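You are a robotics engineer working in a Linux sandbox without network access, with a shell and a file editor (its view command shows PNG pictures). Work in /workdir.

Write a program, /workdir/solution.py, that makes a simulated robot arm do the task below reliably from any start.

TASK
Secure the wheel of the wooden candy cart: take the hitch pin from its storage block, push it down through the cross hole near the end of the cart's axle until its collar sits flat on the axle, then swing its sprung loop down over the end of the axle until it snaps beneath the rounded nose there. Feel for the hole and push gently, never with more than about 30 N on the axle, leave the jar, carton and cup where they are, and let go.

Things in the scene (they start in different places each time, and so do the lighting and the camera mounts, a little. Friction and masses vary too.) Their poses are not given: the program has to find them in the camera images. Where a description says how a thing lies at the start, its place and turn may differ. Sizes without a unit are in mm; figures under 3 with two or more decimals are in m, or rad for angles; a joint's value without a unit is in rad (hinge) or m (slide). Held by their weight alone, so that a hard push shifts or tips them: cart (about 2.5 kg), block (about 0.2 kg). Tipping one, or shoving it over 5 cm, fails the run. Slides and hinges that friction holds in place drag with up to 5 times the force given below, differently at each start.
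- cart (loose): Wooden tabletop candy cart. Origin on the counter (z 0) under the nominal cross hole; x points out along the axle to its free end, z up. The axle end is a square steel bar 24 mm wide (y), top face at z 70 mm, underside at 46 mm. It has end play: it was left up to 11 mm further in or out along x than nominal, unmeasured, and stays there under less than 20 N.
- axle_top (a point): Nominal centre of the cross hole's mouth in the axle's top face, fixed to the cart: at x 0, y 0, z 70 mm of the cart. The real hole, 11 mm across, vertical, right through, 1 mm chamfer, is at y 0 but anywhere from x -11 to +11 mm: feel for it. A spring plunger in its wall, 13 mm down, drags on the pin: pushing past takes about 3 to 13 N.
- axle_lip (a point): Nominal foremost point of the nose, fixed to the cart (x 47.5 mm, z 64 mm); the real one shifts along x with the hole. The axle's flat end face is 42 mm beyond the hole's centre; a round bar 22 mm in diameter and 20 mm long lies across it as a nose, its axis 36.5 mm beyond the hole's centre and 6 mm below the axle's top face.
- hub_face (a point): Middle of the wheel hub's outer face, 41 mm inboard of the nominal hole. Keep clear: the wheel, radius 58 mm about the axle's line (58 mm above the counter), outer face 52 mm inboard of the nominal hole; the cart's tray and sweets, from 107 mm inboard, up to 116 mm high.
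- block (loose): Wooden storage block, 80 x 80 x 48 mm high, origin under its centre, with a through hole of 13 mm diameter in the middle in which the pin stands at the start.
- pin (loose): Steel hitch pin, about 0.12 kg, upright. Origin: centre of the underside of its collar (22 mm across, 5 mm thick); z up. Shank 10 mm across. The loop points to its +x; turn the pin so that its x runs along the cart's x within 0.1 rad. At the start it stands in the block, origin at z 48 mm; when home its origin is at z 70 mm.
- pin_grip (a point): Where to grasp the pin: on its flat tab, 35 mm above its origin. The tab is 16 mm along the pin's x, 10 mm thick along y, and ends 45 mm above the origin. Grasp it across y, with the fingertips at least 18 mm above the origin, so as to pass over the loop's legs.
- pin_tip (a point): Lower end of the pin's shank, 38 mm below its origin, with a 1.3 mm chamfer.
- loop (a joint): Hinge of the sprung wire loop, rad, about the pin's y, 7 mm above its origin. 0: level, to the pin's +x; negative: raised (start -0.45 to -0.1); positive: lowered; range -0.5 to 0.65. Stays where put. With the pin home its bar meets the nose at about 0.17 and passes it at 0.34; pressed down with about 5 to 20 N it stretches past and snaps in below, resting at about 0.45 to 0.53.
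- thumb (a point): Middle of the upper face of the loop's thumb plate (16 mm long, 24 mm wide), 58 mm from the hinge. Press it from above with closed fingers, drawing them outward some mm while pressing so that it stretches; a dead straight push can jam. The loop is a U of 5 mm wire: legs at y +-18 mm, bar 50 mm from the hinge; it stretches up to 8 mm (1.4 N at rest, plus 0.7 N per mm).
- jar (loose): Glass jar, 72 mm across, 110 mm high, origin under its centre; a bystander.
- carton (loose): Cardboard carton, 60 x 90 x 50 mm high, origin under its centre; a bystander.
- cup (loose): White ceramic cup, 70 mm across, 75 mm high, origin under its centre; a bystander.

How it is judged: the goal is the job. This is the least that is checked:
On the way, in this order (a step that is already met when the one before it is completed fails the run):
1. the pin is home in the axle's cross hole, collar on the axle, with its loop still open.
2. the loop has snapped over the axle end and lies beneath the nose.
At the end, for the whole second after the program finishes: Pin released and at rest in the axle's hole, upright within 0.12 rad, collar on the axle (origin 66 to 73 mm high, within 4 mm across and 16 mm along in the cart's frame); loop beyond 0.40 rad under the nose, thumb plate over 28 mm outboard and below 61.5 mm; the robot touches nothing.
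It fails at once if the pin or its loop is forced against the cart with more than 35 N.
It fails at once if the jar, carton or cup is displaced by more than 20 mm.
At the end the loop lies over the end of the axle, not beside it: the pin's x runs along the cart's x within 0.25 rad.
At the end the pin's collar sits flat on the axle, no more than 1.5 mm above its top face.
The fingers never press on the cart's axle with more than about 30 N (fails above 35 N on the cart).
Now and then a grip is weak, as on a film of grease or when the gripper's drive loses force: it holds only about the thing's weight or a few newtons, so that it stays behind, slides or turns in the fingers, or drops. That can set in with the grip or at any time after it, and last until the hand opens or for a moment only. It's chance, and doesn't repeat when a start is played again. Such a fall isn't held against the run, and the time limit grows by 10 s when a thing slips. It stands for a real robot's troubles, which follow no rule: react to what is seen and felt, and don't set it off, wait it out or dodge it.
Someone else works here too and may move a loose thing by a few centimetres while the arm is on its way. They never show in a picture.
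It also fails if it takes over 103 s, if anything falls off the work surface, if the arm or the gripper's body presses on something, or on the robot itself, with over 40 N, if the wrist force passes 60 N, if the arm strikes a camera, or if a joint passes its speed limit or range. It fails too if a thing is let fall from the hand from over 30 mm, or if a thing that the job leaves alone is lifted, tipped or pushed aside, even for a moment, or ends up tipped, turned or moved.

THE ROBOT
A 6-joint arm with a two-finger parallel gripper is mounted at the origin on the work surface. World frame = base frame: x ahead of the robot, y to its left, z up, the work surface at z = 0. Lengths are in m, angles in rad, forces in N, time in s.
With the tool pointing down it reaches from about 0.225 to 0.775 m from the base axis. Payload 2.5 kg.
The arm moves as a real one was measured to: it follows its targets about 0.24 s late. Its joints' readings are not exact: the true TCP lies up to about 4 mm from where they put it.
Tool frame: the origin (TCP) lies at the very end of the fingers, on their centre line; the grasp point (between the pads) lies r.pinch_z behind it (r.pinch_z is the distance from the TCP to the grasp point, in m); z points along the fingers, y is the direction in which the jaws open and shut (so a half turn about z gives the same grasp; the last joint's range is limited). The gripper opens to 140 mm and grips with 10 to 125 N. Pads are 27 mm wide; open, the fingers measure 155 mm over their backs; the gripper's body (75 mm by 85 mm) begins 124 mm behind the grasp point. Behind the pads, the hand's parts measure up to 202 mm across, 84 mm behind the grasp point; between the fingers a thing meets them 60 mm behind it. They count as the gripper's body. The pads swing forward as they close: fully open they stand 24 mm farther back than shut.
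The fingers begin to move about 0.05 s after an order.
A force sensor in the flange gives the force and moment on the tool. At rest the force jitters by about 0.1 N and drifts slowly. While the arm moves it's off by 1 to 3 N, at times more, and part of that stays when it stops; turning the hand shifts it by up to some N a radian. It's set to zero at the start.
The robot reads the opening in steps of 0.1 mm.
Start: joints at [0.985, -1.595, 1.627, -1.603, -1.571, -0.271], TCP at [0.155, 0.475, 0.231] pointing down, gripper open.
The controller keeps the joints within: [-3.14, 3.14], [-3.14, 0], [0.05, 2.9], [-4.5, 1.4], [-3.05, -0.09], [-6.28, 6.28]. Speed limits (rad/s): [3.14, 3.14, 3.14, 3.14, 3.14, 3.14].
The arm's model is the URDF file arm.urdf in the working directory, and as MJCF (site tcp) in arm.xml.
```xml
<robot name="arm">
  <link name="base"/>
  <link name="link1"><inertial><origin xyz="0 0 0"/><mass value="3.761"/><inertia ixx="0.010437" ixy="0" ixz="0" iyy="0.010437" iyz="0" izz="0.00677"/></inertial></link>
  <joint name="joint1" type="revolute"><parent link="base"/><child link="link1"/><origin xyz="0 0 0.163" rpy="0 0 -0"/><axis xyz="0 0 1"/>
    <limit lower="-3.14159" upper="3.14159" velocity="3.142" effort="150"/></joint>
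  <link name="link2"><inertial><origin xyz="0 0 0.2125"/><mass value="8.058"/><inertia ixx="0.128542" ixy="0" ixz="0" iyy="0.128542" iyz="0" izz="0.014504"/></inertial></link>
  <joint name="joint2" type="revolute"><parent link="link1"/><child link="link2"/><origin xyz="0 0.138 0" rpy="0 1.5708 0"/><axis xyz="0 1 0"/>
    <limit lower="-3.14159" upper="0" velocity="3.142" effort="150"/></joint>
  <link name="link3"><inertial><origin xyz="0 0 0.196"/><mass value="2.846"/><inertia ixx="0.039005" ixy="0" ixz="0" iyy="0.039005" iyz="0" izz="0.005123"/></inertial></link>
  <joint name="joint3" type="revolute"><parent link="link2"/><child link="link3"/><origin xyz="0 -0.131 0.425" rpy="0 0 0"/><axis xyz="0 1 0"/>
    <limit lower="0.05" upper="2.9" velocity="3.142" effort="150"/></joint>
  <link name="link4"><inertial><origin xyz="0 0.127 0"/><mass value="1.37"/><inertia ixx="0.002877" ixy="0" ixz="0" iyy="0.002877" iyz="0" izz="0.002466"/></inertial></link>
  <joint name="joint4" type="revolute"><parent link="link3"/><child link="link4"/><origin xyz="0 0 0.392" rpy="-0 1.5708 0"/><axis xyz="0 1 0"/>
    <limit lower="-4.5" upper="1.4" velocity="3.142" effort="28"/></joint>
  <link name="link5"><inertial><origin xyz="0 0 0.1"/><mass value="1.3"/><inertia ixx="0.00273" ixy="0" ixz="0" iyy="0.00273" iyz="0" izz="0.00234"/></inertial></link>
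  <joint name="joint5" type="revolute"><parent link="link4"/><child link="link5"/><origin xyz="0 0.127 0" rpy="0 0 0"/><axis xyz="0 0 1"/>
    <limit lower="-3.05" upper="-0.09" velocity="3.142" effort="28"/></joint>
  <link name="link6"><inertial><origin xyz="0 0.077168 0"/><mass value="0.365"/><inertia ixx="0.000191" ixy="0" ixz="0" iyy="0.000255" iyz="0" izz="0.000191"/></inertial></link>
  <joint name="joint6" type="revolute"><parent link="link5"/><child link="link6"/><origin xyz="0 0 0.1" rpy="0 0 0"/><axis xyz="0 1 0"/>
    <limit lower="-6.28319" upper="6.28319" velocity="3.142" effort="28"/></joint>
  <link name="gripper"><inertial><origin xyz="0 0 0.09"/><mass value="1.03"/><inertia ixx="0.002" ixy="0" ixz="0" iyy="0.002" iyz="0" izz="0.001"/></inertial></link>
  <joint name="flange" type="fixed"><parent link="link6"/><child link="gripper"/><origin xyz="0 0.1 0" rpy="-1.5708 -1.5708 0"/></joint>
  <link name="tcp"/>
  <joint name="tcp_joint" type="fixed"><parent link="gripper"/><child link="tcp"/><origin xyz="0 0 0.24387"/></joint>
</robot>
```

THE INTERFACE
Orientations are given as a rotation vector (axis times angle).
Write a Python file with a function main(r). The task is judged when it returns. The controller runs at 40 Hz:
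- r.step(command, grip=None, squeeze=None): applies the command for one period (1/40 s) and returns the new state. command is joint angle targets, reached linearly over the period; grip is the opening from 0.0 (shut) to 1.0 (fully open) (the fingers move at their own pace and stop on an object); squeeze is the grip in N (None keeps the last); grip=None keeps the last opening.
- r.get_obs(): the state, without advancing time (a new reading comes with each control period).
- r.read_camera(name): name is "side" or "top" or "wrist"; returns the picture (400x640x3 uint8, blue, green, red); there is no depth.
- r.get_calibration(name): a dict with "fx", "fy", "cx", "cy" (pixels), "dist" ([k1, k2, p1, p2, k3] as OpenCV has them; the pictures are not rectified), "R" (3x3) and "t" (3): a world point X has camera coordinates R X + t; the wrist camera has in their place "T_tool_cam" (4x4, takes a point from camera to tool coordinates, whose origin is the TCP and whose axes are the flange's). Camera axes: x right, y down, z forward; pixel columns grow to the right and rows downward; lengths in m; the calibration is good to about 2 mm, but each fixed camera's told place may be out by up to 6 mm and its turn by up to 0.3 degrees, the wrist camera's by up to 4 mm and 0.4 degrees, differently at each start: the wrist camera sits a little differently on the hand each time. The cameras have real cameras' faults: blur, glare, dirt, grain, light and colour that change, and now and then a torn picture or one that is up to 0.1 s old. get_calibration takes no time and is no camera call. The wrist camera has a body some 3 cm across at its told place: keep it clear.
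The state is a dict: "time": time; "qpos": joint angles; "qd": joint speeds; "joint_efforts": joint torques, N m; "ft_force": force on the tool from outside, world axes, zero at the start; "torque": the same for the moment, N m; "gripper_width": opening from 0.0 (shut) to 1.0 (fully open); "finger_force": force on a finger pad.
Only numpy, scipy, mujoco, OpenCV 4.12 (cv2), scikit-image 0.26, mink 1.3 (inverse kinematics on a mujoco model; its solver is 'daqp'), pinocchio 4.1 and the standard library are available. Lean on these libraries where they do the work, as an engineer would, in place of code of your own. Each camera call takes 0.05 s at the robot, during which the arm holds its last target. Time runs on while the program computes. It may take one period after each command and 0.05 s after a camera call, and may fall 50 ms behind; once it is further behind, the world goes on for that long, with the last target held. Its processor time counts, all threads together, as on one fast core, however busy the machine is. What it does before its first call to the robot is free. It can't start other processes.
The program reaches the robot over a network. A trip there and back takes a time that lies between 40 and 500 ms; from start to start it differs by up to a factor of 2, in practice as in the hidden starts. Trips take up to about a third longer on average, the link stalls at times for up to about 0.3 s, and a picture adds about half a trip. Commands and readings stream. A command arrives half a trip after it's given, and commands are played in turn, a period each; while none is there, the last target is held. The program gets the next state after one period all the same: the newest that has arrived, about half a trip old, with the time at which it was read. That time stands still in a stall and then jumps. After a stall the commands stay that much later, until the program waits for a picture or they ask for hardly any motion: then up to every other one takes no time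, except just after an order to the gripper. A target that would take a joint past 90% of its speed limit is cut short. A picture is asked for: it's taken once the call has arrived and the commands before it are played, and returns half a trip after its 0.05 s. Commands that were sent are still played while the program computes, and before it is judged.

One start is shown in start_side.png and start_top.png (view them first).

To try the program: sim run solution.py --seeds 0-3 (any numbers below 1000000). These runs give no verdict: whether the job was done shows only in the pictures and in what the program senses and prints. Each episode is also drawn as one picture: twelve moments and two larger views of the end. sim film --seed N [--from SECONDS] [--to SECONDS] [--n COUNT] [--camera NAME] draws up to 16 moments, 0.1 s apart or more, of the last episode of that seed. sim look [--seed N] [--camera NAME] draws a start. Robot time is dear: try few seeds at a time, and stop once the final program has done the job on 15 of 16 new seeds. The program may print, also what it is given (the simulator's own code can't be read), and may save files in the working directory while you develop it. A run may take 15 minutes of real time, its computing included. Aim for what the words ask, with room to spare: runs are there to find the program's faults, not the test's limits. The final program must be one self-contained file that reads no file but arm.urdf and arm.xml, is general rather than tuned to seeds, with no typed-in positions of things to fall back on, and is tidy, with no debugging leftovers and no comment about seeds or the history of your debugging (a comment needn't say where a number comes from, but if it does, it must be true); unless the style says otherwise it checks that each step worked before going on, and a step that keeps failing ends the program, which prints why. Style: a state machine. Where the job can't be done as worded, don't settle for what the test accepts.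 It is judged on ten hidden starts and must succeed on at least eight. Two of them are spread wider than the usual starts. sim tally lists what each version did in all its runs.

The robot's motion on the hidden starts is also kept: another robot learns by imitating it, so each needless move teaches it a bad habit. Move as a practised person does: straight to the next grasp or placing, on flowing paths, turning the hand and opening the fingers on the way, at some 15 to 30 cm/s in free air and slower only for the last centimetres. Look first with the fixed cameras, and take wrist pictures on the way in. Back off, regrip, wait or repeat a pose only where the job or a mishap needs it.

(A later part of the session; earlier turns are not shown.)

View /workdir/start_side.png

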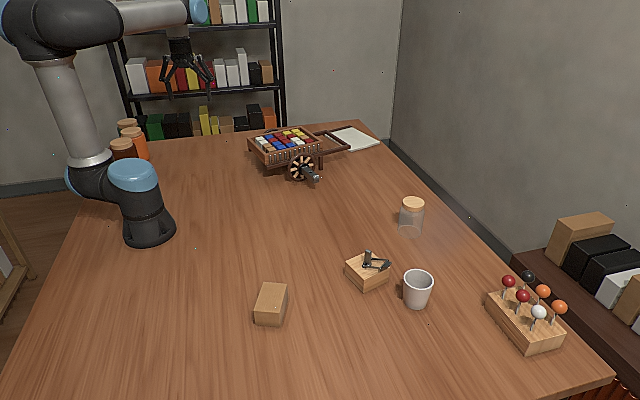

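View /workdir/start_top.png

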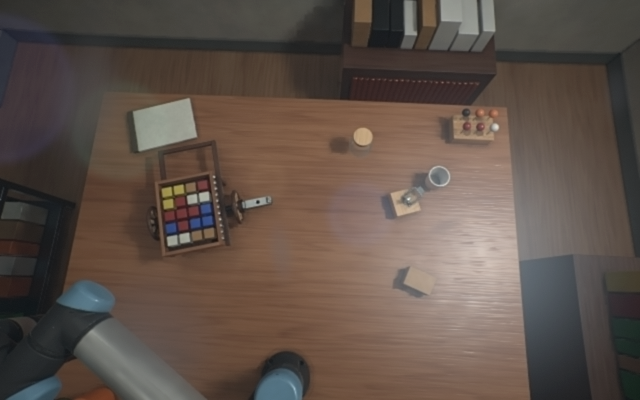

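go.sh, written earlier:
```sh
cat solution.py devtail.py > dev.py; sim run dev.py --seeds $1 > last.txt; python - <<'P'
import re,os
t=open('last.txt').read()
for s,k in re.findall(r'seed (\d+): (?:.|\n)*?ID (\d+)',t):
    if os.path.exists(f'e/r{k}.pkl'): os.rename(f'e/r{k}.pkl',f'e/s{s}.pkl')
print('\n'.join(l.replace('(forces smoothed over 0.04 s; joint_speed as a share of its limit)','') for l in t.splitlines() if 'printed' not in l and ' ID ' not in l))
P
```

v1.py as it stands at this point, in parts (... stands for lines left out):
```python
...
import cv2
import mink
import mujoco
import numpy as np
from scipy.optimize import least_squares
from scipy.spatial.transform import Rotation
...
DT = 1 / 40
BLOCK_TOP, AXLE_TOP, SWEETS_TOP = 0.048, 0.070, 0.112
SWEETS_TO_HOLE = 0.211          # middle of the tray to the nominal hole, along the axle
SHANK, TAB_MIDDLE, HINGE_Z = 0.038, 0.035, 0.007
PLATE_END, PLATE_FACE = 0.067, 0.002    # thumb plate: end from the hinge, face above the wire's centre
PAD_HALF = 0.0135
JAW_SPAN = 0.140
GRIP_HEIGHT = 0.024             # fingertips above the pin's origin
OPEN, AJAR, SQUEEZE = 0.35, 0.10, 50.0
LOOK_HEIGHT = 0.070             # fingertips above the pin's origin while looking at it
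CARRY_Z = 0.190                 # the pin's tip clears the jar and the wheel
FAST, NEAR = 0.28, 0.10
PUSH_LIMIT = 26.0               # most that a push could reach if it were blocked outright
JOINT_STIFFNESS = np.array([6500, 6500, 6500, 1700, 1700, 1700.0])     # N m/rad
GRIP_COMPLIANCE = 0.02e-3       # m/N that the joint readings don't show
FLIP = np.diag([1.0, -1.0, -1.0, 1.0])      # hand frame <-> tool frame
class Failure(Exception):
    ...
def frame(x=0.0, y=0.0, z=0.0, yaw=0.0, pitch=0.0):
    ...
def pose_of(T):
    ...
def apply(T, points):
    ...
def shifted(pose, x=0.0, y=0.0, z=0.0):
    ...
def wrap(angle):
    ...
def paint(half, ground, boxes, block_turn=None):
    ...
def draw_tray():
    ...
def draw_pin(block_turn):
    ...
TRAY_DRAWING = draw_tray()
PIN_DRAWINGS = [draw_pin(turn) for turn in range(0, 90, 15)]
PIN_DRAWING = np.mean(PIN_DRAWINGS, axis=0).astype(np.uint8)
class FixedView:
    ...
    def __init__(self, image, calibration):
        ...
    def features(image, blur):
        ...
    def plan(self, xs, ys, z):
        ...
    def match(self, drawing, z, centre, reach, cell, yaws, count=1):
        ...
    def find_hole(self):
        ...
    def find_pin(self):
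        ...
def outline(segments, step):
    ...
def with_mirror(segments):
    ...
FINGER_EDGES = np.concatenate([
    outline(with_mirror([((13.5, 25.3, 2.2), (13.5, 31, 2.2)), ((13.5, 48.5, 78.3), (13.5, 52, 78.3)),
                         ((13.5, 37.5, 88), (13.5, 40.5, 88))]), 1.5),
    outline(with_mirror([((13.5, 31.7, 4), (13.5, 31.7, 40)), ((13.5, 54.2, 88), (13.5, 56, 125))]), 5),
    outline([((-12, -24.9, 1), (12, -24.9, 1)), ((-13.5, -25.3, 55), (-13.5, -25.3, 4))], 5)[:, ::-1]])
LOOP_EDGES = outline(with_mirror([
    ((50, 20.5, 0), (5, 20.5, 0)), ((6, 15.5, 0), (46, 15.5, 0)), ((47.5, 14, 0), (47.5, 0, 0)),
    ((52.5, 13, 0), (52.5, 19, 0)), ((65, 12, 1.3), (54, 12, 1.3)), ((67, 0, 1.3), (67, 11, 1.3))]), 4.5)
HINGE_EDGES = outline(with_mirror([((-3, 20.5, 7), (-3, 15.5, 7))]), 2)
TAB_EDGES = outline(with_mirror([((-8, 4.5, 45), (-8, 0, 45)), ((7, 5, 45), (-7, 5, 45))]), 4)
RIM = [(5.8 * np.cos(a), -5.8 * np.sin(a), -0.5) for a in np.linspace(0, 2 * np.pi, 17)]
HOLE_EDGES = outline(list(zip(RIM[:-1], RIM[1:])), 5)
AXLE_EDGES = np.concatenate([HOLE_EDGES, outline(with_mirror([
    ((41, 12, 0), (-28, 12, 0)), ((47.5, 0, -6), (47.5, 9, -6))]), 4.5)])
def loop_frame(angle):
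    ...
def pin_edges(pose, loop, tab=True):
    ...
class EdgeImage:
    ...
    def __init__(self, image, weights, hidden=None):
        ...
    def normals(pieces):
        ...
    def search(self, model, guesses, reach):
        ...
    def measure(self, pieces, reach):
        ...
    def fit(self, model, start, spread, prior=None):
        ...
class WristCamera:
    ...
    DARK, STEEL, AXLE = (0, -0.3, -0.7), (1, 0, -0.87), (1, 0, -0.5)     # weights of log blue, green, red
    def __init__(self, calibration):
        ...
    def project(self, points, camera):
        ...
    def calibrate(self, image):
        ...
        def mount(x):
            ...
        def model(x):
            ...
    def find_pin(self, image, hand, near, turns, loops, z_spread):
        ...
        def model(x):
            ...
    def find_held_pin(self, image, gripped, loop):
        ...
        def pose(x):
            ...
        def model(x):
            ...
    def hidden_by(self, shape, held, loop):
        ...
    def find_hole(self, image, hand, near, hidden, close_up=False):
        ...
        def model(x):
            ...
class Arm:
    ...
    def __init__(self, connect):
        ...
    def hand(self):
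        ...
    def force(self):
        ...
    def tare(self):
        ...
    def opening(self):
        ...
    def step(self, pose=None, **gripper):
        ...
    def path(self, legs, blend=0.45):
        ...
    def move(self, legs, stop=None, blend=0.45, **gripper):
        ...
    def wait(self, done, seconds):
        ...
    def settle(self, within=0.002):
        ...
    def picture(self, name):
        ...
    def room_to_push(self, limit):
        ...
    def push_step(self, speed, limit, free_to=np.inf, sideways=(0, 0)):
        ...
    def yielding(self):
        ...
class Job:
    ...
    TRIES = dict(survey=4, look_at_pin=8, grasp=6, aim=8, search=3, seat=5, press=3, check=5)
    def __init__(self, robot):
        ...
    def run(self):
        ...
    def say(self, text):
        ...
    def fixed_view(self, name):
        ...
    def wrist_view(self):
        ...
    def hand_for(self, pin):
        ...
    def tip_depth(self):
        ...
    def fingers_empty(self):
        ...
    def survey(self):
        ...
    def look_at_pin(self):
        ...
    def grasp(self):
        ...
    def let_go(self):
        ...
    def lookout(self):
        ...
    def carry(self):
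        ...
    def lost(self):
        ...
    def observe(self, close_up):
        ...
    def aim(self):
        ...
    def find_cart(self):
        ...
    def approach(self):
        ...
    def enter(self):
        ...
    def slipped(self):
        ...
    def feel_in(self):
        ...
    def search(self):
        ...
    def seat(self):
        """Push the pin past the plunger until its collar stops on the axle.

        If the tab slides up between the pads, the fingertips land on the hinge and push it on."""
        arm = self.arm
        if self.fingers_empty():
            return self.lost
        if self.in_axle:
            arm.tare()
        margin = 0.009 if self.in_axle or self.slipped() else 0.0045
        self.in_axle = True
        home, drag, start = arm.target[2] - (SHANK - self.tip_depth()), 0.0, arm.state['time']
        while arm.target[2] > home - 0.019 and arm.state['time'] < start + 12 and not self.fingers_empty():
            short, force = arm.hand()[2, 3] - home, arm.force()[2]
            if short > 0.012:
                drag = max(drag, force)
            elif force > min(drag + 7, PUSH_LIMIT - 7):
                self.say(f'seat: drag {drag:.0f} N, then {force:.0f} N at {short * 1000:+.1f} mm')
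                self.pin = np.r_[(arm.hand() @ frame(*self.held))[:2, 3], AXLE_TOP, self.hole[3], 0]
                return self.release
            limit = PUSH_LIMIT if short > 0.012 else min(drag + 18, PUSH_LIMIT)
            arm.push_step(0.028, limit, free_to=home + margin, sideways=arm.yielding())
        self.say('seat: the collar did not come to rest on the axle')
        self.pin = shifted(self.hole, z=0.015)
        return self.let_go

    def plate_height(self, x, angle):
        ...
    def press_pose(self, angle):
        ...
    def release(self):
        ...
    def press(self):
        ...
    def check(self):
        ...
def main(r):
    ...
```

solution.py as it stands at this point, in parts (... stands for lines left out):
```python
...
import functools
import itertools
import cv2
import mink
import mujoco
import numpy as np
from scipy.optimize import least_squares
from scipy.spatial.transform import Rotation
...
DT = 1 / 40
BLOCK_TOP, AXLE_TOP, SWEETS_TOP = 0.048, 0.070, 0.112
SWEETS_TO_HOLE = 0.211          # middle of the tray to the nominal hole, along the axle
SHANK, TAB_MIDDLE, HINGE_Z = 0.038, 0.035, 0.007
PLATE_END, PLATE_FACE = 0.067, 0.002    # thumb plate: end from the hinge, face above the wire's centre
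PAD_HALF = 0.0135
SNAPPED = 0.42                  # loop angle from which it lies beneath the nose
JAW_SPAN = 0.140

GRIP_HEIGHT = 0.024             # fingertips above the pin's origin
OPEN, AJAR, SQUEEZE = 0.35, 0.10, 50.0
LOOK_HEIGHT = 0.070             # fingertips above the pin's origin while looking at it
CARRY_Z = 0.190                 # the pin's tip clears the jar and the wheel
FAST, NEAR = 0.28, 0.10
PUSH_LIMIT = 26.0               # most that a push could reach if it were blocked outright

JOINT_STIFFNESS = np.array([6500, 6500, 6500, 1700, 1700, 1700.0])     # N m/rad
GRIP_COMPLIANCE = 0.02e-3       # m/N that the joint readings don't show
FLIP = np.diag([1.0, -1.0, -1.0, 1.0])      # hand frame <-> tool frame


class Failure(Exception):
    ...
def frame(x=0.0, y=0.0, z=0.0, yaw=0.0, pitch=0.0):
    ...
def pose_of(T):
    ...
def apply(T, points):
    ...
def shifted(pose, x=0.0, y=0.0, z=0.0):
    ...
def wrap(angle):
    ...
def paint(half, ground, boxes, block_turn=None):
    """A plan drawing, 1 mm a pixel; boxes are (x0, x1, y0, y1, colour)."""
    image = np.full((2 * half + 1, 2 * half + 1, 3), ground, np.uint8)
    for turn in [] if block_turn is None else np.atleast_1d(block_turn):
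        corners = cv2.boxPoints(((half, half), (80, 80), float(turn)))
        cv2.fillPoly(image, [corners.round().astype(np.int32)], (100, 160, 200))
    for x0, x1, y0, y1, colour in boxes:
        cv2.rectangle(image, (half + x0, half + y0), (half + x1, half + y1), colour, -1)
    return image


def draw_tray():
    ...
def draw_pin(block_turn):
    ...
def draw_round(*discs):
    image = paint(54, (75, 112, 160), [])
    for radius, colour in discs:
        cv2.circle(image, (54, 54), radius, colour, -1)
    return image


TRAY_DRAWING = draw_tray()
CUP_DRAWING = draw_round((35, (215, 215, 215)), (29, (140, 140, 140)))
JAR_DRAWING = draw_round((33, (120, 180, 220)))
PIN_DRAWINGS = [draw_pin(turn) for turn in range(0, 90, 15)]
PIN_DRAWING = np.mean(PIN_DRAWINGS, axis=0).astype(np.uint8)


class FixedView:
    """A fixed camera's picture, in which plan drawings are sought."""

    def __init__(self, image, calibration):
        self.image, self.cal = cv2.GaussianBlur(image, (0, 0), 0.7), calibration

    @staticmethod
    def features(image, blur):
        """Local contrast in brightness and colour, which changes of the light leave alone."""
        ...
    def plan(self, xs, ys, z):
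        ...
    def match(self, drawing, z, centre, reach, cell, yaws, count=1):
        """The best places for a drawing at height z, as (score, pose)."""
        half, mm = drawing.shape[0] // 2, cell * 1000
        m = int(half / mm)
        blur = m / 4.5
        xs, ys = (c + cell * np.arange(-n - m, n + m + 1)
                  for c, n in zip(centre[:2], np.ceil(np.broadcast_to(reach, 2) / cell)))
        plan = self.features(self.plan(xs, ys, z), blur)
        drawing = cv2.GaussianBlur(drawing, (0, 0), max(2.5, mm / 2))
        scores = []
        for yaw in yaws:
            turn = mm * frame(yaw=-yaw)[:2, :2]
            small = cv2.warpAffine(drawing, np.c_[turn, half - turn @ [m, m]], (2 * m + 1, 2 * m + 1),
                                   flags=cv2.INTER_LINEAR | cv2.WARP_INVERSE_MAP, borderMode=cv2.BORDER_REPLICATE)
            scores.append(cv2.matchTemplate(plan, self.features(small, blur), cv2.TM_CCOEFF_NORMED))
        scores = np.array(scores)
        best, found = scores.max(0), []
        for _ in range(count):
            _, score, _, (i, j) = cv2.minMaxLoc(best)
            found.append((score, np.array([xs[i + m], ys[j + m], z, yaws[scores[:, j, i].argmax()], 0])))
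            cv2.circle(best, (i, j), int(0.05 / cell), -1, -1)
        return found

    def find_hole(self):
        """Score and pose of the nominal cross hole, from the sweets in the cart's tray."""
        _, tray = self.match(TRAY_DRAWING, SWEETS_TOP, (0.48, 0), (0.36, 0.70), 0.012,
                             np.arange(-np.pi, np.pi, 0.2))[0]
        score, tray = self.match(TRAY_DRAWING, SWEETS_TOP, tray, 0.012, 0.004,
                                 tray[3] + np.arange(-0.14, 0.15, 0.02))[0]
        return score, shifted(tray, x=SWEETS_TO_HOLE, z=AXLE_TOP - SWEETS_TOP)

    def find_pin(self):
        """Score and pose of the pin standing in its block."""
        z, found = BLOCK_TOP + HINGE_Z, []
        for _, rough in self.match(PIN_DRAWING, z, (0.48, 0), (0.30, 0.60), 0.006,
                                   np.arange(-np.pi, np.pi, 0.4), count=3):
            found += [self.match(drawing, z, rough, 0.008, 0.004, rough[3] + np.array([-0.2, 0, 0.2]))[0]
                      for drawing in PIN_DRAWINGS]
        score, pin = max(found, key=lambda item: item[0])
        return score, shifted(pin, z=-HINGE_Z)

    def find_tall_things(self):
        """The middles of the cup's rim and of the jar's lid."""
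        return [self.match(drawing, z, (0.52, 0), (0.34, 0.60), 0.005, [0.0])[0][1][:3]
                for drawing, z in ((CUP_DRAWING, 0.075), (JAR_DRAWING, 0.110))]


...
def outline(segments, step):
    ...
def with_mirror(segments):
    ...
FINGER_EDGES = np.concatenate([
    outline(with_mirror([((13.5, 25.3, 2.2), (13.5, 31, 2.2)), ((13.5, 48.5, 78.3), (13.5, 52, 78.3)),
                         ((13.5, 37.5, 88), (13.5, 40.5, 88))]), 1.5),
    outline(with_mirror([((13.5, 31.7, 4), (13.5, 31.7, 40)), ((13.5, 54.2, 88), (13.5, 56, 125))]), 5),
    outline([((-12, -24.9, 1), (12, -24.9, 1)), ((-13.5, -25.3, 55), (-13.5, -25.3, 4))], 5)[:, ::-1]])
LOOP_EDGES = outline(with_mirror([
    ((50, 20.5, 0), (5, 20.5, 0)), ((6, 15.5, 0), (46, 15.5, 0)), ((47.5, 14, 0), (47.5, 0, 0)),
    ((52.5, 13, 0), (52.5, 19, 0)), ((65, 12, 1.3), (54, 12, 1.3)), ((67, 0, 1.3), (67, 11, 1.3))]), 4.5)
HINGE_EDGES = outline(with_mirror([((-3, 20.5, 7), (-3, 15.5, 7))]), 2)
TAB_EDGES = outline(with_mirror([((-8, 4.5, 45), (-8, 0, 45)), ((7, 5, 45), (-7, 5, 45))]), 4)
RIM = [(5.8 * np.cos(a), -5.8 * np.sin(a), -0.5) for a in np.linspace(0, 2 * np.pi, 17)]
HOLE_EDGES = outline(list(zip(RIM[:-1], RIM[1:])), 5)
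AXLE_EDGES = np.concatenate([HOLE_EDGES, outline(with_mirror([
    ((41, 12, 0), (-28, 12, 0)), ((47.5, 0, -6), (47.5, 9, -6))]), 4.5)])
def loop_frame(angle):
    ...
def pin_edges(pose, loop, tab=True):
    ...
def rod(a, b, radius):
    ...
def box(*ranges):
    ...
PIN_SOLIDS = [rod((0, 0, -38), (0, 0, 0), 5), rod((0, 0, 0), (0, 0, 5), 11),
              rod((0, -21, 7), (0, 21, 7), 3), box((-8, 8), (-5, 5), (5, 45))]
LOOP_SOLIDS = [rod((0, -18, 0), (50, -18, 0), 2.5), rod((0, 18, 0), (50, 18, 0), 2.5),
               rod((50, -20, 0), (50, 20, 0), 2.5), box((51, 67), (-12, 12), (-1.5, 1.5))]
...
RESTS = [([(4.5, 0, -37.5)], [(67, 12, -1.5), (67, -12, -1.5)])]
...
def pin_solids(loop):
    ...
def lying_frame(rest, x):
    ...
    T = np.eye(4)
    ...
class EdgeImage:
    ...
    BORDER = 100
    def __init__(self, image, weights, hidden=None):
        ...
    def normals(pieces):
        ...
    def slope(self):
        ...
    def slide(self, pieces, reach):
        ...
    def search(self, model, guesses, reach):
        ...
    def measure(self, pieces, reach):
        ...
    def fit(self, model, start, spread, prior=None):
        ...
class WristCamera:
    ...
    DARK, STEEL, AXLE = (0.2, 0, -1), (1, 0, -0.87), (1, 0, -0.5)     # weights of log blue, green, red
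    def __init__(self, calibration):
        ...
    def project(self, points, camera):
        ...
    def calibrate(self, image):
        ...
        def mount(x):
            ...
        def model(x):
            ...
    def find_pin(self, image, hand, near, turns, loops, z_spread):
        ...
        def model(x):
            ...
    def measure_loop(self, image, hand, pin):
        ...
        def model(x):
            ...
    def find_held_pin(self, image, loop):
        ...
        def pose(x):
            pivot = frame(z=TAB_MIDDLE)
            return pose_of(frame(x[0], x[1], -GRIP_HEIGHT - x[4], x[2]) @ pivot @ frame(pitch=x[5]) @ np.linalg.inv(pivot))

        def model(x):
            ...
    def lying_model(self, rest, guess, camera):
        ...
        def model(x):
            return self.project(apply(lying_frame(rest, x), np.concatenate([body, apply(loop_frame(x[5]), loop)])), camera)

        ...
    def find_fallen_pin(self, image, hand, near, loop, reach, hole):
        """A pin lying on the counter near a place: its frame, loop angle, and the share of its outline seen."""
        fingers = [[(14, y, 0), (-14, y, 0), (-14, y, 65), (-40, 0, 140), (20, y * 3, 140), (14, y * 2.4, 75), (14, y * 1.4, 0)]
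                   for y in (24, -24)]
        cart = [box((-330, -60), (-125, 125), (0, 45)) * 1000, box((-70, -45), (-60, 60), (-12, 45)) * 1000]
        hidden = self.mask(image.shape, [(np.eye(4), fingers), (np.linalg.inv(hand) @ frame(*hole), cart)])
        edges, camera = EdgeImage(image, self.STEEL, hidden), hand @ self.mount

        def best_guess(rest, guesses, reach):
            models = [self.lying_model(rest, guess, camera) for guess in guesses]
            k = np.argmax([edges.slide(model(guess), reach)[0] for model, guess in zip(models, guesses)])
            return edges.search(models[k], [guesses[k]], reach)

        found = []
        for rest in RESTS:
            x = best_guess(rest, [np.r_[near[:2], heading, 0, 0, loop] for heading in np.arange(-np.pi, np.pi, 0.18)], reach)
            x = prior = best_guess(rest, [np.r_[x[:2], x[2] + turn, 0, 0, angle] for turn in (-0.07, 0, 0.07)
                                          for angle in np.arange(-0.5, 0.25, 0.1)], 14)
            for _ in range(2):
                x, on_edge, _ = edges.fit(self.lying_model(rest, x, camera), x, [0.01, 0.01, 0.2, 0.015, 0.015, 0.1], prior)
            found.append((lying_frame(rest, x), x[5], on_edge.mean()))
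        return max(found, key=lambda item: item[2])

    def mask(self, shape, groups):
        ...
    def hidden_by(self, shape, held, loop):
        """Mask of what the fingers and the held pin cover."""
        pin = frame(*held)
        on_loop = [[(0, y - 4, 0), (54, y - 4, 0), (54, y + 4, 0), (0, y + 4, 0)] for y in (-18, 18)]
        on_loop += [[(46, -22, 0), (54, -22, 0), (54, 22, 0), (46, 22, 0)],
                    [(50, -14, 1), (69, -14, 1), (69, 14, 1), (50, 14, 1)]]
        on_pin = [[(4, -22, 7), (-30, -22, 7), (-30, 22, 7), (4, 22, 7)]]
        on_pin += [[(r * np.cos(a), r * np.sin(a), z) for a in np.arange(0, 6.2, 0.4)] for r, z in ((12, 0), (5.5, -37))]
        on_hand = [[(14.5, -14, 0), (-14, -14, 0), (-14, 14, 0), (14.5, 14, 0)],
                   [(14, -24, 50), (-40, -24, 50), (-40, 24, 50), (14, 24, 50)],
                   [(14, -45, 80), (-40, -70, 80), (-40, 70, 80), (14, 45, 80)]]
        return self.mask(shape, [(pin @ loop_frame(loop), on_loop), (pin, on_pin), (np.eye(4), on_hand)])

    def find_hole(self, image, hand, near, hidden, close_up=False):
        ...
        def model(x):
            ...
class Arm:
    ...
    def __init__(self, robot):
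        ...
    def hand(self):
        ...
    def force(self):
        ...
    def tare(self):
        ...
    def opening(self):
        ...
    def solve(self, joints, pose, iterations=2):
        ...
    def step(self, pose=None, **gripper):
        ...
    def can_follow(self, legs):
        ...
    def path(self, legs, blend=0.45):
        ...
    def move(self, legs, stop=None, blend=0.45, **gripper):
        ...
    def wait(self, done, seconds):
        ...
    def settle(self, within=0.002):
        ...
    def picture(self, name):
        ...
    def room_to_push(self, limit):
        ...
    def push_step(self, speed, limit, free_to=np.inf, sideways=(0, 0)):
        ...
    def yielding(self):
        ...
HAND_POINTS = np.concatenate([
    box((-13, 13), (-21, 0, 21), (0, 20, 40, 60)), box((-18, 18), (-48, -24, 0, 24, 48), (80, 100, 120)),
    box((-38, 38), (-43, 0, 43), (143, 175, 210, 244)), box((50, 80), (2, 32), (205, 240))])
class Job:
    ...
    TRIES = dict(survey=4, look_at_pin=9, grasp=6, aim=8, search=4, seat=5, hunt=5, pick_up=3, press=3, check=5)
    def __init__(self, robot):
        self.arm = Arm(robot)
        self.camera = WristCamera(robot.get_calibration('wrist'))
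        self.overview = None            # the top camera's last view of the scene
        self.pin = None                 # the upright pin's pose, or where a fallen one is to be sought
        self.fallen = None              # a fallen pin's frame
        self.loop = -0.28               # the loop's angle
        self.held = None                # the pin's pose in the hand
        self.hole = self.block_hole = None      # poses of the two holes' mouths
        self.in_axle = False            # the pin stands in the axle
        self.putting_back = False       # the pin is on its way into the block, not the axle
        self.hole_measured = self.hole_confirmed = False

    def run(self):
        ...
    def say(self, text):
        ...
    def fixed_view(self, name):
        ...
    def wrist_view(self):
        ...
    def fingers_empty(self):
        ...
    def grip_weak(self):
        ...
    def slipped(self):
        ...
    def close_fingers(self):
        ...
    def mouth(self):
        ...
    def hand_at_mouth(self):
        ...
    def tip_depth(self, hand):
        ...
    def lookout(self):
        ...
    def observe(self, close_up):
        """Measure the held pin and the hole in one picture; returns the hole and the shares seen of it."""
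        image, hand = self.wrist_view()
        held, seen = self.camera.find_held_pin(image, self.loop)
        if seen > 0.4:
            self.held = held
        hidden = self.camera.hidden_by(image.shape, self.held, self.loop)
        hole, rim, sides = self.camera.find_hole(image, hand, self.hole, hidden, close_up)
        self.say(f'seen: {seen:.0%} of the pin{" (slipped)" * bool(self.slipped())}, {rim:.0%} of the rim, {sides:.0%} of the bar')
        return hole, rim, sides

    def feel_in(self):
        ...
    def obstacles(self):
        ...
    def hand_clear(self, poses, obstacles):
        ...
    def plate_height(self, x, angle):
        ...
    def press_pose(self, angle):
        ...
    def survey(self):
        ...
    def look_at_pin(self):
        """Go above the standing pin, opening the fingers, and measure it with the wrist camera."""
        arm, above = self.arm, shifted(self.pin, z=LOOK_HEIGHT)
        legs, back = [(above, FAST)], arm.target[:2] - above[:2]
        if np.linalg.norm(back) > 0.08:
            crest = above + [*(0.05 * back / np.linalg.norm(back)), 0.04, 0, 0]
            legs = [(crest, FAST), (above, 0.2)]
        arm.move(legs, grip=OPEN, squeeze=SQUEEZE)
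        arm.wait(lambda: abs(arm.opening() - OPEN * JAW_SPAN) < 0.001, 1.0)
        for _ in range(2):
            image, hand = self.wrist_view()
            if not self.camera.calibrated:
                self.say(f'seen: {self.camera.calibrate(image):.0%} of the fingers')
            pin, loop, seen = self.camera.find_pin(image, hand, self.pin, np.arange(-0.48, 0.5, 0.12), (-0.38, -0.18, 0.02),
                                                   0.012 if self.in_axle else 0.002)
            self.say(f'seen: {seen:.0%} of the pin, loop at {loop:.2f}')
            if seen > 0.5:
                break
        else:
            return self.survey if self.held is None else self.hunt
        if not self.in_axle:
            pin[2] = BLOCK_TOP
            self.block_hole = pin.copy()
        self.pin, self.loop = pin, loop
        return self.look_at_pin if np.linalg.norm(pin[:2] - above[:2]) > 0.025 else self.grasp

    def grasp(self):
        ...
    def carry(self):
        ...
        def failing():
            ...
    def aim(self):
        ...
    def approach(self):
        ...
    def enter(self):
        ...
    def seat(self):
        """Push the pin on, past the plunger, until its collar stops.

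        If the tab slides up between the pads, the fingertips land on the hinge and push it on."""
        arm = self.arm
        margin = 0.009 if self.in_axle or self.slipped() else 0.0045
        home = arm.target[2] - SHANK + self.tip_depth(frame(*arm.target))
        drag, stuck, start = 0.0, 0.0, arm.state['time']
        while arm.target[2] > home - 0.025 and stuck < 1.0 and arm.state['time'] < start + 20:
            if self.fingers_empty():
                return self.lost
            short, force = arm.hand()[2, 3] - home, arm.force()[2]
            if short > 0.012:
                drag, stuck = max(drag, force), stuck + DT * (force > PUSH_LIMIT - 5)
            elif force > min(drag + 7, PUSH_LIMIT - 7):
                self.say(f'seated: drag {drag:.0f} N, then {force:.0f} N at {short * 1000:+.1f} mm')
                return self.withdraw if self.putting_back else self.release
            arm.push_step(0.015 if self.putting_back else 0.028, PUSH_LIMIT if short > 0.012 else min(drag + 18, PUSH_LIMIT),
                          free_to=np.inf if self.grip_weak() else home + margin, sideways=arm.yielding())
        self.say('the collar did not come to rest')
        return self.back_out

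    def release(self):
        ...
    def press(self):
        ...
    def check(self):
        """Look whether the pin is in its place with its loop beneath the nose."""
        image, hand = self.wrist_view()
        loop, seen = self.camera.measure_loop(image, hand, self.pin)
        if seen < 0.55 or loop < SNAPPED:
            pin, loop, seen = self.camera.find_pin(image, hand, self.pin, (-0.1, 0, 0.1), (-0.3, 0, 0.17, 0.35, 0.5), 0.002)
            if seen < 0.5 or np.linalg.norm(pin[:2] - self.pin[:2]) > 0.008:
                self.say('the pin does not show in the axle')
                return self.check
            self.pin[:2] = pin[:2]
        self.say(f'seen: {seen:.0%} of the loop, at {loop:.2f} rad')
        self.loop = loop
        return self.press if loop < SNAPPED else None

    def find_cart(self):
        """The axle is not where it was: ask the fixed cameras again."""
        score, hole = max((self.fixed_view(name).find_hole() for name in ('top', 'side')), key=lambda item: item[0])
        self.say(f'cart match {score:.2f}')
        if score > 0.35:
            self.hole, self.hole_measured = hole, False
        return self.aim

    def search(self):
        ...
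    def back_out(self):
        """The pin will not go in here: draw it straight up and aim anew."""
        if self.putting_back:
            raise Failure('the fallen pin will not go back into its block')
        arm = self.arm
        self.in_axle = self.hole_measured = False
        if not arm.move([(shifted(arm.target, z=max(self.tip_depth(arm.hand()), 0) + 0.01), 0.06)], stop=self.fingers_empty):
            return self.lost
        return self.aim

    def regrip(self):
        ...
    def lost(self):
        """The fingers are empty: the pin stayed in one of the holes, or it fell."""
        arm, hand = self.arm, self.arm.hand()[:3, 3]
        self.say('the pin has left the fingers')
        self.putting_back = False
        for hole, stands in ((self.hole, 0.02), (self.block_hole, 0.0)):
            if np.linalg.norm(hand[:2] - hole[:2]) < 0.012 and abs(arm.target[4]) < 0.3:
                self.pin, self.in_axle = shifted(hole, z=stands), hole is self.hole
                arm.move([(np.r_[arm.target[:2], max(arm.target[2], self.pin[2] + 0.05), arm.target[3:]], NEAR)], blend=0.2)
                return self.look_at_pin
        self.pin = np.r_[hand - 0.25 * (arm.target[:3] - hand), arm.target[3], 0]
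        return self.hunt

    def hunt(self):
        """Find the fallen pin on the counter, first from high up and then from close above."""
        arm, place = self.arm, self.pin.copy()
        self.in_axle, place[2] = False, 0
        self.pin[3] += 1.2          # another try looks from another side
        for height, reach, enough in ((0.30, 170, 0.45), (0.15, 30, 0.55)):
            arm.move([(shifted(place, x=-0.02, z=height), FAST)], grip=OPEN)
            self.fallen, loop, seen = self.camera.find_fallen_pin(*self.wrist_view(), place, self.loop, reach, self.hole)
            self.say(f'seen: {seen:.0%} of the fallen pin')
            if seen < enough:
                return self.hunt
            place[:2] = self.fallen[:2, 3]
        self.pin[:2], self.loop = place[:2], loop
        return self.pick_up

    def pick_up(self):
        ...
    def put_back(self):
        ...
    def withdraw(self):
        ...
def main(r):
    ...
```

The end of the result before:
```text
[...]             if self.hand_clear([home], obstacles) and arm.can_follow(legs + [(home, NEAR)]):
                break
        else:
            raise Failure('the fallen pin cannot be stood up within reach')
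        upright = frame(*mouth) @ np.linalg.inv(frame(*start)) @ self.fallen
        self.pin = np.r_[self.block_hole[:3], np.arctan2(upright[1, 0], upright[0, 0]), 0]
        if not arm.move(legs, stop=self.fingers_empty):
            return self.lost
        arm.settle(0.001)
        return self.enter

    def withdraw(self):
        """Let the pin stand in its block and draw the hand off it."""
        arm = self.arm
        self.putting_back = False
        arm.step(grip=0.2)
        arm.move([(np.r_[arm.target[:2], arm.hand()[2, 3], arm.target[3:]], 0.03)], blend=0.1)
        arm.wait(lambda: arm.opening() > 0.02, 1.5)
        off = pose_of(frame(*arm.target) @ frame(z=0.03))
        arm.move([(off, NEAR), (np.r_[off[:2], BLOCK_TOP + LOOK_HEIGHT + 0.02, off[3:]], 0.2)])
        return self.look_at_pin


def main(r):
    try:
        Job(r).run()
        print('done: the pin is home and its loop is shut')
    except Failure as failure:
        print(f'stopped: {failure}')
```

```bash
cd /workdir && sed -n 776,792p solution.py; awk 'length>120{print FILENAME":"FNR": "length}' solution.py; python -m pyflakes solution.py 2>&1 | head; python - <<'E'
import re,ast
s=open('solution.py').read()
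t=ast.parse(s)
names=set()
for n in ast.walk(t):
    if isinstance(n,(ast.FunctionDef,ast.ClassDef)): names.add(n.name)
    if isinstance(n,ast.Name) and isinstance(n.ctx,ast.Store): names.add(n.id)
    if isinstance(n,ast.Attribute) and isinstance(n.ctx,ast.Store): names.add(n.attr)
    if isinstance(n,ast.arg): names.add(n.arg)
print([n for n in names if len(re.findall(r'\b'+n+r'\b',s))<2])
E
cat ed.py; sim tally | tail -30
```

```text
                self.say(f'seen: {self.camera.calibrate(image):.0%} of the fingers')
            pin, loop, seen = self.camera.find_pin(image, hand, self.pin, np.arange(-0.48, 0.5, 0.12), (-0.38, -0.18, 0.02),
                                                   0.012 if self.in_axle else 0.002)
            self.say(f'seen: {seen:.0%} of the pin, loop at {loop:.2f}')
            if seen > 0.5:
                break
        else:
            return self.survey if self.held is None else self.hunt
        if not self.in_axle:
            pin[2] = BLOCK_TOP
            self.block_hole = pin.copy()
        self.pin, self.loop = pin, loop
        return self.look_at_pin if np.linalg.norm(pin[:2] - above[:2]) > 0.025 else self.grasp

    def grasp(self):
        """Come down astride the tab and close."""
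        arm, grip = self.arm, shifted(self.pin, z=GRIP_HEIGHT)
solution.py:406: 123
solution.py:435: 123
solution.py:444: 128
solution.py:457: 125
solution.py:461: 124
solution.py:481: 121
solution.py:715: 131
solution.py:777: 124
solution.py:874: 125
solution.py:919: 124
solution.py:962: 125
solution.py:980: 124
solution.py:992: 121
['main']
import re
class Ed:
    def __init__(s): s.t=open('solution.py').read()
    def rep(s,a,b):
        assert s.t.count(a)==1,(s.t.count(a),a); s.t=s.t.replace(a,b)
    def fn(s,name,new,nth=0):
        m=list(re.finditer(r'^    def %s\(.*?(?=^    def |^    @|^\n\S)'%name,s.t,re.S|re.M))[nth]
        last=s.t[m.end()]=='\n'
        s.t=s.t[:m.start()]+(new.strip('\n')+'\n\n' if new else '')+s.t[m.end():]
    def save(s): open('solution.py','w').write(s.t)
versions 1-5: 30 runs
version 6, dev.py: 4 runs, on seeds 0-3; peak wrist force 36 N, highest fall 21 mm, largest shift of a thing to be left alone 0 mm
version 7, dev.py: 6 runs, on seeds 0,2,4-7; peak wrist force 25 N, highest fall 0 mm, largest shift of a thing to be left alone 0 mm
version 8, dev.py: 3 runs, on seeds 5,8-9; peak wrist force 40 N, highest fall 32 mm, largest shift of a thing to be left alone 0 mm
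version 9, dev.py: 3 runs, on seeds 1,4,6; peak wrist force 43 N, highest fall 97 mm, largest shift of a thing to be left alone 0 mm
version 10, dev.py: 2 runs, on seeds 1,6; peak wrist force 22 N, highest fall 88 mm, largest shift of a thing to be left alone 0 mm
version 11, dev.py: 3 runs, on seeds 3,5,7; peak wrist force 19 N, highest fall 107 mm, largest shift of a thing to be left alone 0 mm
version 12, dev.py: 3 runs, on seeds 3,5,7; peak wrist force 71 N, highest fall 102 mm, largest shift of a thing to be left alone 12 mm
version 13, dev.py: 2 runs, on seeds 7,10; peak wrist force 10 N, highest fall 102 mm, largest shift of a thing to be left alone 0 mm
version 14, dev.py: 2 runs, on seeds 11-12; peak wrist force 28 N, highest fall 101 mm, largest shift of a thing to be left alone 0 mm
version 15, dev.py: 2 runs, on seeds 13-14; peak wrist force 23 N, highest fall 0 mm, largest shift of a thing to be left alone 0 mm
version 16, dev.py: 1 runs, on seeds 15; peak wrist force 23 N, highest fall 3 mm, largest shift of a thing to be left alone 0 mm
version 17, dev.py: 1 runs, on seeds 7; peak wrist force 21 N, highest fall 102 mm, largest shift of a thing to be left alone 0 mm
The program as it stands hasn't run.
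```

```bash
cd /workdir && cp solution.py solution_before_tidy.py && python - <<'E'
from ed import Ed
e=Ed()
e.rep('''    """A plan drawing, 1 mm a pixel; boxes are (x0, x1, y0, y1, colour)."""''','''    """A plan drawing, 1 mm a pixel: the block, if its turn is given, and boxes (x0, x1, y0, y1, colour)."""''')
e.rep('''    for turn in [] if block_turn is None else np.atleast_1d(block_turn):
        corners = cv2.boxPoints(((half, half), (80, 80), float(turn)))''','''    if block_turn is not None:
        corners = cv2.boxPoints(((half, half), (80, 80), block_turn))''')
e.rep('''FAST, NEAR = 0.28, 0.10
''','''FAST, NEAR = 0.28, 0.10         # speeds in free air and over the last centimetres
''')
e.rep('''        """The best places for a drawing at height z, as (score, pose)."""''','''        """The best places for a drawing at height z within reach of a centre, as (score, pose)."""''')
e.rep('''    """A fixed camera's picture, in which plan drawings are sought."""
''','''    """A fixed camera's picture, in which plan drawings are sought."""
    COUNTER = (0.48, 0)         # middle of the area that is searched
''')
e.rep("SWEETS_TOP, (0.48, 0), (0.36","SWEETS_TOP, self.COUNTER, (0.36")
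e.rep("z, (0.48, 0), (0.30","z, self.COUNTER, (0.30")
e.rep("z, (0.52, 0), (0.34, 0.60)","z, self.COUNTER, (0.38, 0.60)")
e.rep('''            return pose_of(frame(x[0], x[1], -GRIP_HEIGHT - x[4], x[2]) @ pivot @ frame(pitch=x[5]) @ np.linalg.inv(pivot))''',
'''            swing = pivot @ frame(pitch=x[5]) @ np.linalg.inv(pivot)
            return pose_of(frame(x[0], x[1], -GRIP_HEIGHT - x[4], x[2]) @ swing)''')
e.rep('''            return self.project(apply(lying_frame(rest, x), np.concatenate([body, apply(loop_frame(x[5]), loop)])), camera)''',
'''            edges = np.concatenate([body, apply(loop_frame(x[5]), loop)])
            return self.project(apply(lying_frame(rest, x), edges), camera)''')
e.rep('''        fingers = [[(14, y, 0), (-14, y, 0), (-14, y, 65), (-40, 0, 140), (20, y * 3, 140), (14, y * 2.4, 75), (14, y * 1.4, 0)]
                   for y in (24, -24)]''','''        fingers = [[(14, y, 0), (-14, y, 0), (-14, y, 65), (-40, 0, 140),
                    (20, y * 3, 140), (14, y * 2.4, 75), (14, y * 1.4, 0)] for y in (24, -24)]''')
e.rep('''            x = best_guess(rest, [np.r_[near[:2], heading, 0, 0, loop] for heading in np.arange(-np.pi, np.pi, 0.18)], reach)''',
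'''            x = best_guess(rest, [np.r_[near[:2], heading, 0, 0, loop]
                                  for heading in np.arange(-np.pi, np.pi, 0.18)], reach)''')
e.rep('''                x, on_edge, _ = edges.fit(self.lying_model(rest, x, camera), x, [0.01, 0.01, 0.2, 0.015, 0.015, 0.1], prior)''',
'''                model = self.lying_model(rest, x, camera)
                x, on_edge, _ = edges.fit(model, x, [0.01, 0.01, 0.2, 0.015, 0.015, 0.1], prior)''')
e.rep('''        on_pin += [[(r * np.cos(a), r * np.sin(a), z) for a in np.arange(0, 6.2, 0.4)] for r, z in ((12, 0), (5.5, -37))]''',
'''        on_pin += [[(r * np.cos(a), r * np.sin(a), z) for a in np.arange(0, 6.2, 0.4)]
                   for r, z in ((12, 0), (5.5, -37))]''')
e.rep('''        self.say(f'seen: {seen:.0%} of the pin{" (slipped)" * bool(self.slipped())}, {rim:.0%} of the rim, {sides:.0%} of the bar')''',
'''        pin = 'slipped pin' if self.slipped() else 'pin'
        self.say(f'seen: {seen:.0%} of the {pin}, {rim:.0%} of the rim, {sides:.0%} of the bar')''')
e.rep('''            pin, loop, seen = self.camera.find_pin(image, hand, self.pin, np.arange(-0.48, 0.5, 0.12), (-0.38, -0.18, 0.02),
                                                   0.012 if self.in_axle else 0.002)''','''            pin, loop, seen = self.camera.find_pin(image, hand, self.pin, np.arange(-0.48, 0.5, 0.12),
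                                                   (-0.38, -0.18, 0.02), 0.012 if self.in_axle else 0.002)''')
e.rep('''            arm.push_step(0.015 if self.putting_back else 0.028, PUSH_LIMIT if short > 0.012 else min(drag + 18, PUSH_LIMIT),
''','''            limit = PUSH_LIMIT if short > 0.012 else min(drag + 18, PUSH_LIMIT)
            arm.push_step(0.015 if self.putting_back else 0.028, limit,
''')
e.rep('''            pin, loop, seen = self.camera.find_pin(image, hand, self.pin, (-0.1, 0, 0.1), (-0.3, 0, 0.17, 0.35, 0.5), 0.002)''',
'''            pin, loop, seen = self.camera.find_pin(image, hand, self.pin, (-0.1, 0, 0.1),
                                                   (-0.3, 0, 0.17, 0.35, 0.5), 0.002)''')
e.rep('''        if not arm.move([(shifted(arm.target, z=max(self.tip_depth(arm.hand()), 0) + 0.01), 0.06)], stop=self.fingers_empty):
            return self.lost
        return self.aim''','''        clear = shifted(arm.target, z=max(self.tip_depth(arm.hand()), 0) + 0.01)
        return self.aim if arm.move([(clear, 0.06)], stop=self.fingers_empty) else self.lost''')
e.rep('''                arm.move([(np.r_[arm.target[:2], max(arm.target[2], self.pin[2] + 0.05), arm.target[3:]], NEAR)], blend=0.2)''',
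'''                rise = max(self.pin[2] + 0.05 - arm.target[2], 0)
                arm.move([(shifted(arm.target, z=rise), NEAR)], blend=0.2)''')
e.rep('''            self.fallen, loop, seen = self.camera.find_fallen_pin(*self.wrist_view(), place, self.loop, reach, self.hole)''',
'''            image, hand = self.wrist_view()
            self.fallen, loop, seen = self.camera.find_fallen_pin(image, hand, place, self.loop, reach, self.hole)''')
e.rep('''    def find_cart(self):''','''    # ------------------------------------------------------------ mishaps
    def find_cart(self):''')
e.rep('''        self.hole_measured = self.hole_confirmed = False
''','''        self.hole_measured = False      # the wrist camera has seen the hole's rim
        self.hole_confirmed = False     # it has seen it twice in the same place
''')
e.save()
E
awk 'length>120{print FNR": "length}' solution.py; python -c "import solution" && sim run solution.py --seeds 200-203
```

```text
seed 200: ran (21.25 s, 0.23 s of it while the program computed)
  peaks (forces smoothed over 0.04 s; joint_speed as a share of its limit): {'wrist_N': 19.1, 'joint_speed': 0.25}
  printed:
      0.2 s  survey: cart match 0.73, pin match 0.56
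      4.3 s  seen: 80% of the fingers
      4.3 s  seen: 87% of the pin, loop at -0.20
      5.7 s  fingers closed to 7.3 mm
      8.4 s  seen: 91% of the pin, 100% of the rim, 88% of the bar
      9.9 s  seen: 81% of the pin, 100% of the rim, 100% of the bar
     14.2 s  seated: drag 3 N, then 10 N at +0.5 mm
     18.0 s  pressed with up to 2 N
     19.9 s  seen: 89% of the loop, at 0.51 rad
    done: the pin is home and its loop is shut
seed 201: ran (22.84 s, 0.24 s of it while the program computed)
  peaks (forces smoothed over 0.04 s; joint_speed as a share of its limit): {'wrist_N': 24.89, 'joint_speed': 0.26}
  printed:
      0.1 s  survey: cart match 0.72, pin match 0.49
      4.8 s  seen: 81% of the fingers
      4.8 s  seen: 90% of the pin, loop at -0.26
      6.3 s  fingers closed to 7.3 mm
      9.2 s  seen: 86% of the pin, 94% of the rim, 85% of the bar
     10.7 s  seen: 71% of the pin, 100% of the rim, 100% of the bar
     16.0 s  seated: drag 4 N, then 13 N at -0.6 mm
     19.8 s  pressed with up to 1 N
     21.5 s  seen: 74% of the loop, at 0.53 rad
    done: the pin is home and its loop is shut
seed 202: ran (21.18 s, 0.23 s of it while the program computed)
  peaks (forces smoothed over 0.04 s; joint_speed as a share of its limit): {'wrist_N': 28.91, 'joint_speed': 0.46}
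  printed:
      0.2 s  survey: cart match 0.64, pin match 0.54
      4.0 s  seen: 86% of the fingers
      4.0 s  seen: 76% of the pin, loop at -0.26
      5.3 s  fingers closed to 7.3 mm
      5.5 s  the grip is weak; taking the pin again
      6.2 s  fingers closed to 7.2 mm
      8.3 s  seen: 81% of the pin, 100% of the rim, 94% of the bar
      9.6 s  seen: 86% of the pin, 100% of the rim, 100% of the bar
     14.5 s  seated: drag 4 N, then 12 N at +1.3 mm
     18.2 s  pressed with up to 2 N
     19.8 s  seen: 87% of the loop, at 0.50 rad
    done: the pin is home and its loop is shut
seed 203: ran (24.67 s, 0.24 s of it while the program computed)
  peaks (forces smoothed over 0.04 s; joint_speed as a share of its limit): {'wrist_N': 21.86, 'joint_speed': 0.26}; upsets: ['cart was moved 23 mm at 8.9 s']
  printed:
      0.2 s  survey: cart match 0.70, pin match 0.54
      4.5 s  seen: 80% of the fingers
      4.5 s  seen: 90% of the pin, loop at -0.15
      5.8 s  fingers closed to 7.3 mm
      8.2 s  seen: 91% of the pin, 100% of the rim, 88% of the bar
      9.7 s  seen: 93% of the pin, 80% of the rim, 25% of the bar
     11.4 s  seen: 90% of the pin, 100% of the rim, 88% of the bar
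     12.8 s  seen: 83% of the pin, 100% of the rim, 80% of the bar
     17.8 s  seated: drag 5 N, then 12 N at +0.1 mm
     21.5 s  pressed with up to 2 N
     23.3 s  seen: 93% of the loop, at 0.51 rad
    done: the pin is home and its loop is shut
seed 200 drawn, picture: /workdir/pics/film_66_200.png
seed 201 drawn, picture: /workdir/pics/film_66_201.png
seed 202 drawn, picture: /workdir/pics/film_66_202.png
seed 203 drawn, picture: /workdir/pics/film_66_203.png
4 run
```

View /workdir/pics/film_66_202.png

```bash
cd /workdir && grep -rh -i "upsets" /tmp/bash_jobs.*/*/stdout | grep -v "cart was moved [0-9]* mm at [0-9.]* s'\]$" | sort | uniq | head -20; cat go.sh; cat devtail.py | head -60; cat lg.py
```

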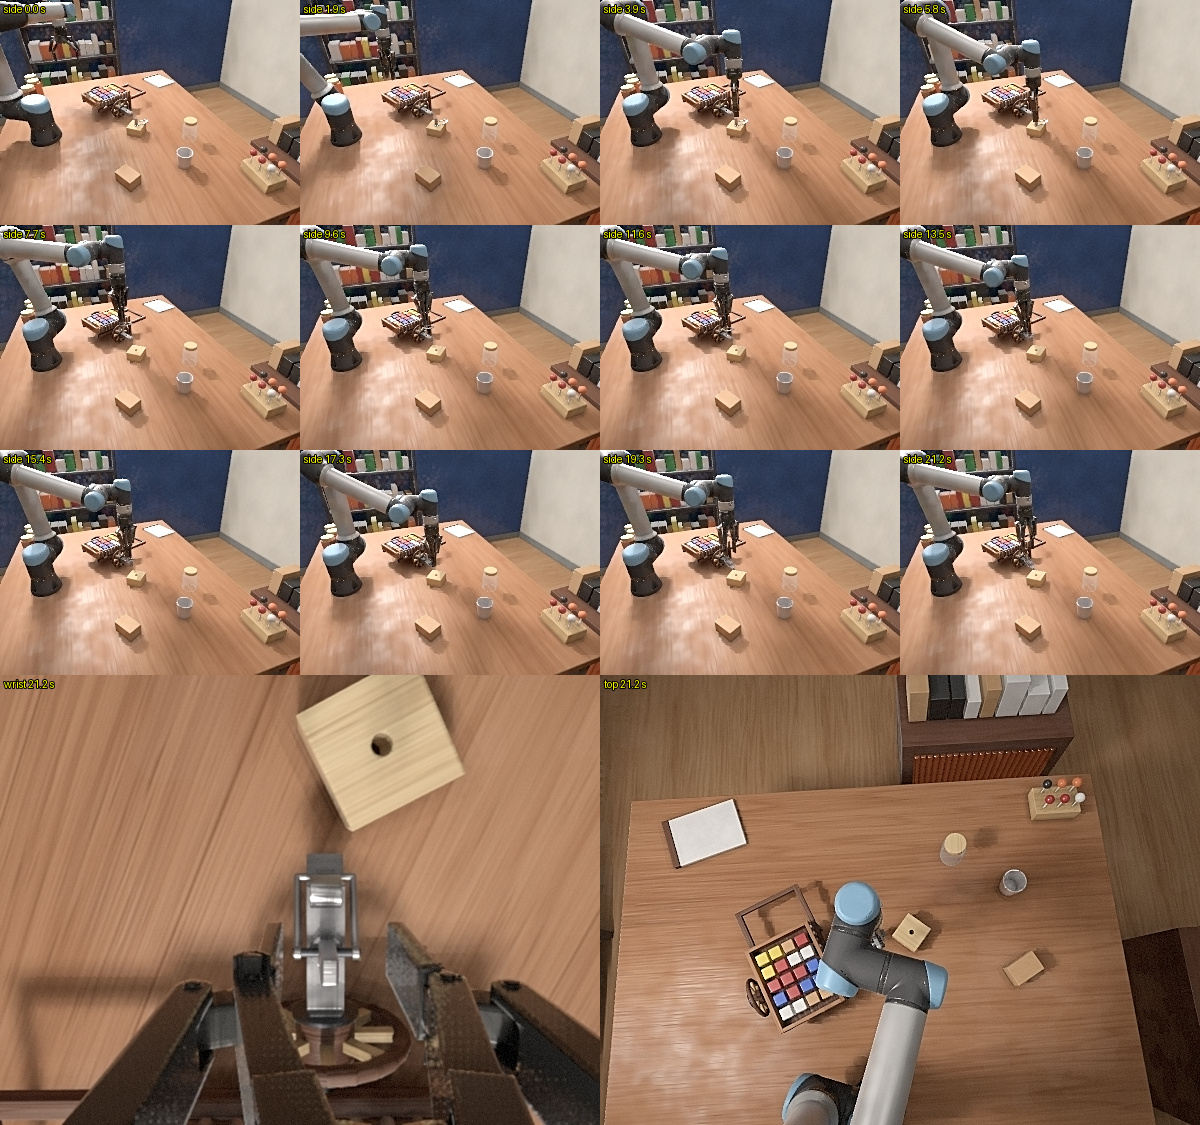

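```text
cat solution.py $2 devtail.py > dev.py; sim run dev.py --seeds $1 > last.txt; python - <<'P'
import re,os
t=open('last.txt').read()
for s,k in re.findall(r"seed (\d+): (?:(?!seed )(?:.|\n))*?ID (\d+)",t):
    if os.path.exists(f'e/r{k}.pkl'): os.rename(f'e/r{k}.pkl',f'e/s{s}.pkl')
print('\n'.join(l.replace('(forces smoothed over 0.04 s; joint_speed as a share of its limit)','') for l in t.splitlines() if 'printed' not in l and ' ID ' not in l))
P


_main = main
def main(r):
    import pickle, io, contextlib, traceback
    L=[];P=[]
    class W:
        pinch_z=r.pinch_z
        def get_obs(s): return r.get_obs()
        def get_calibration(s,n): return r.get_calibration(n)
        def step(s,q,**k):
            o=r.step(q,**k); L.append((np.array(q),k,o)); return o
        def read_camera(s,n):
            im=r.read_camera(n); P.append((n,im,r.get_obs(),r.get_calibration(n))); return im
    calls=[]
    for cls,names in ((WristCamera,('calibrate','find_pin','find_held_pin','find_hole','find_fallen_pin')),):
        for n in names:
            def mk(f,n):
                def g(s,*a,**k):
                    out=f(s,*a,**k); calls.append((n,len(P)-1,__import__('copy').deepcopy(a[1:]),__import__('copy').deepcopy(out),s.mount.copy())); return out
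                return g
            setattr(cls,n,mk(getattr(cls,n),n))
    try: _main(W())
    except Exception: print(traceback.format_exc())
    k='%05d'%(abs(r.get_calibration('top')['t'][0])*1e7%1e5); print('ID',k)
    pickle.dump((L,P,calls),open(f'/workdir/e/r{k}.pkl','wb'))
from solution import *
import pickle,sys
np.set_printoptions(precision=1,suppress=True,linewidth=200,formatter={'float':'{:7.1f}'.format})
M=mujoco.MjModel.from_xml_path('arm.xml'); K=mink.Configuration(M)
def H(q): K.update(q); return K.get_transform_frame_to_world('tcp','site').as_matrix()@FLIP
if __name__=='__main__':
    L,P,C=pickle.load(open(f'e/s{sys.argv[1]}.pkl','rb')); t0,t1,n=float(sys.argv[2]),float(sys.argv[3]),int(sys.argv[4])
    h=[c for c in C if c[0]=='find_hole']; F=frame(*h[-1][3][0]) if h else np.eye(4); I=np.linalg.inv(F); f0=None
    for i,(q,k,o) in enumerate(L):
        if t0<=o['time']<=t1 and (i%n==0 or k):
            if f0 is None: f0=o['ft_force']
            print('%5.2f'%o['time'],(I@H(q))[:3,3]*1e3,(I@H(o['qpos']))[:3,3]*1e3,I[:3,:3]@(o['ft_force']-f0),'%.1f %.0f'%(o['gripper_width']*140,o['finger_force']),k or '')
```

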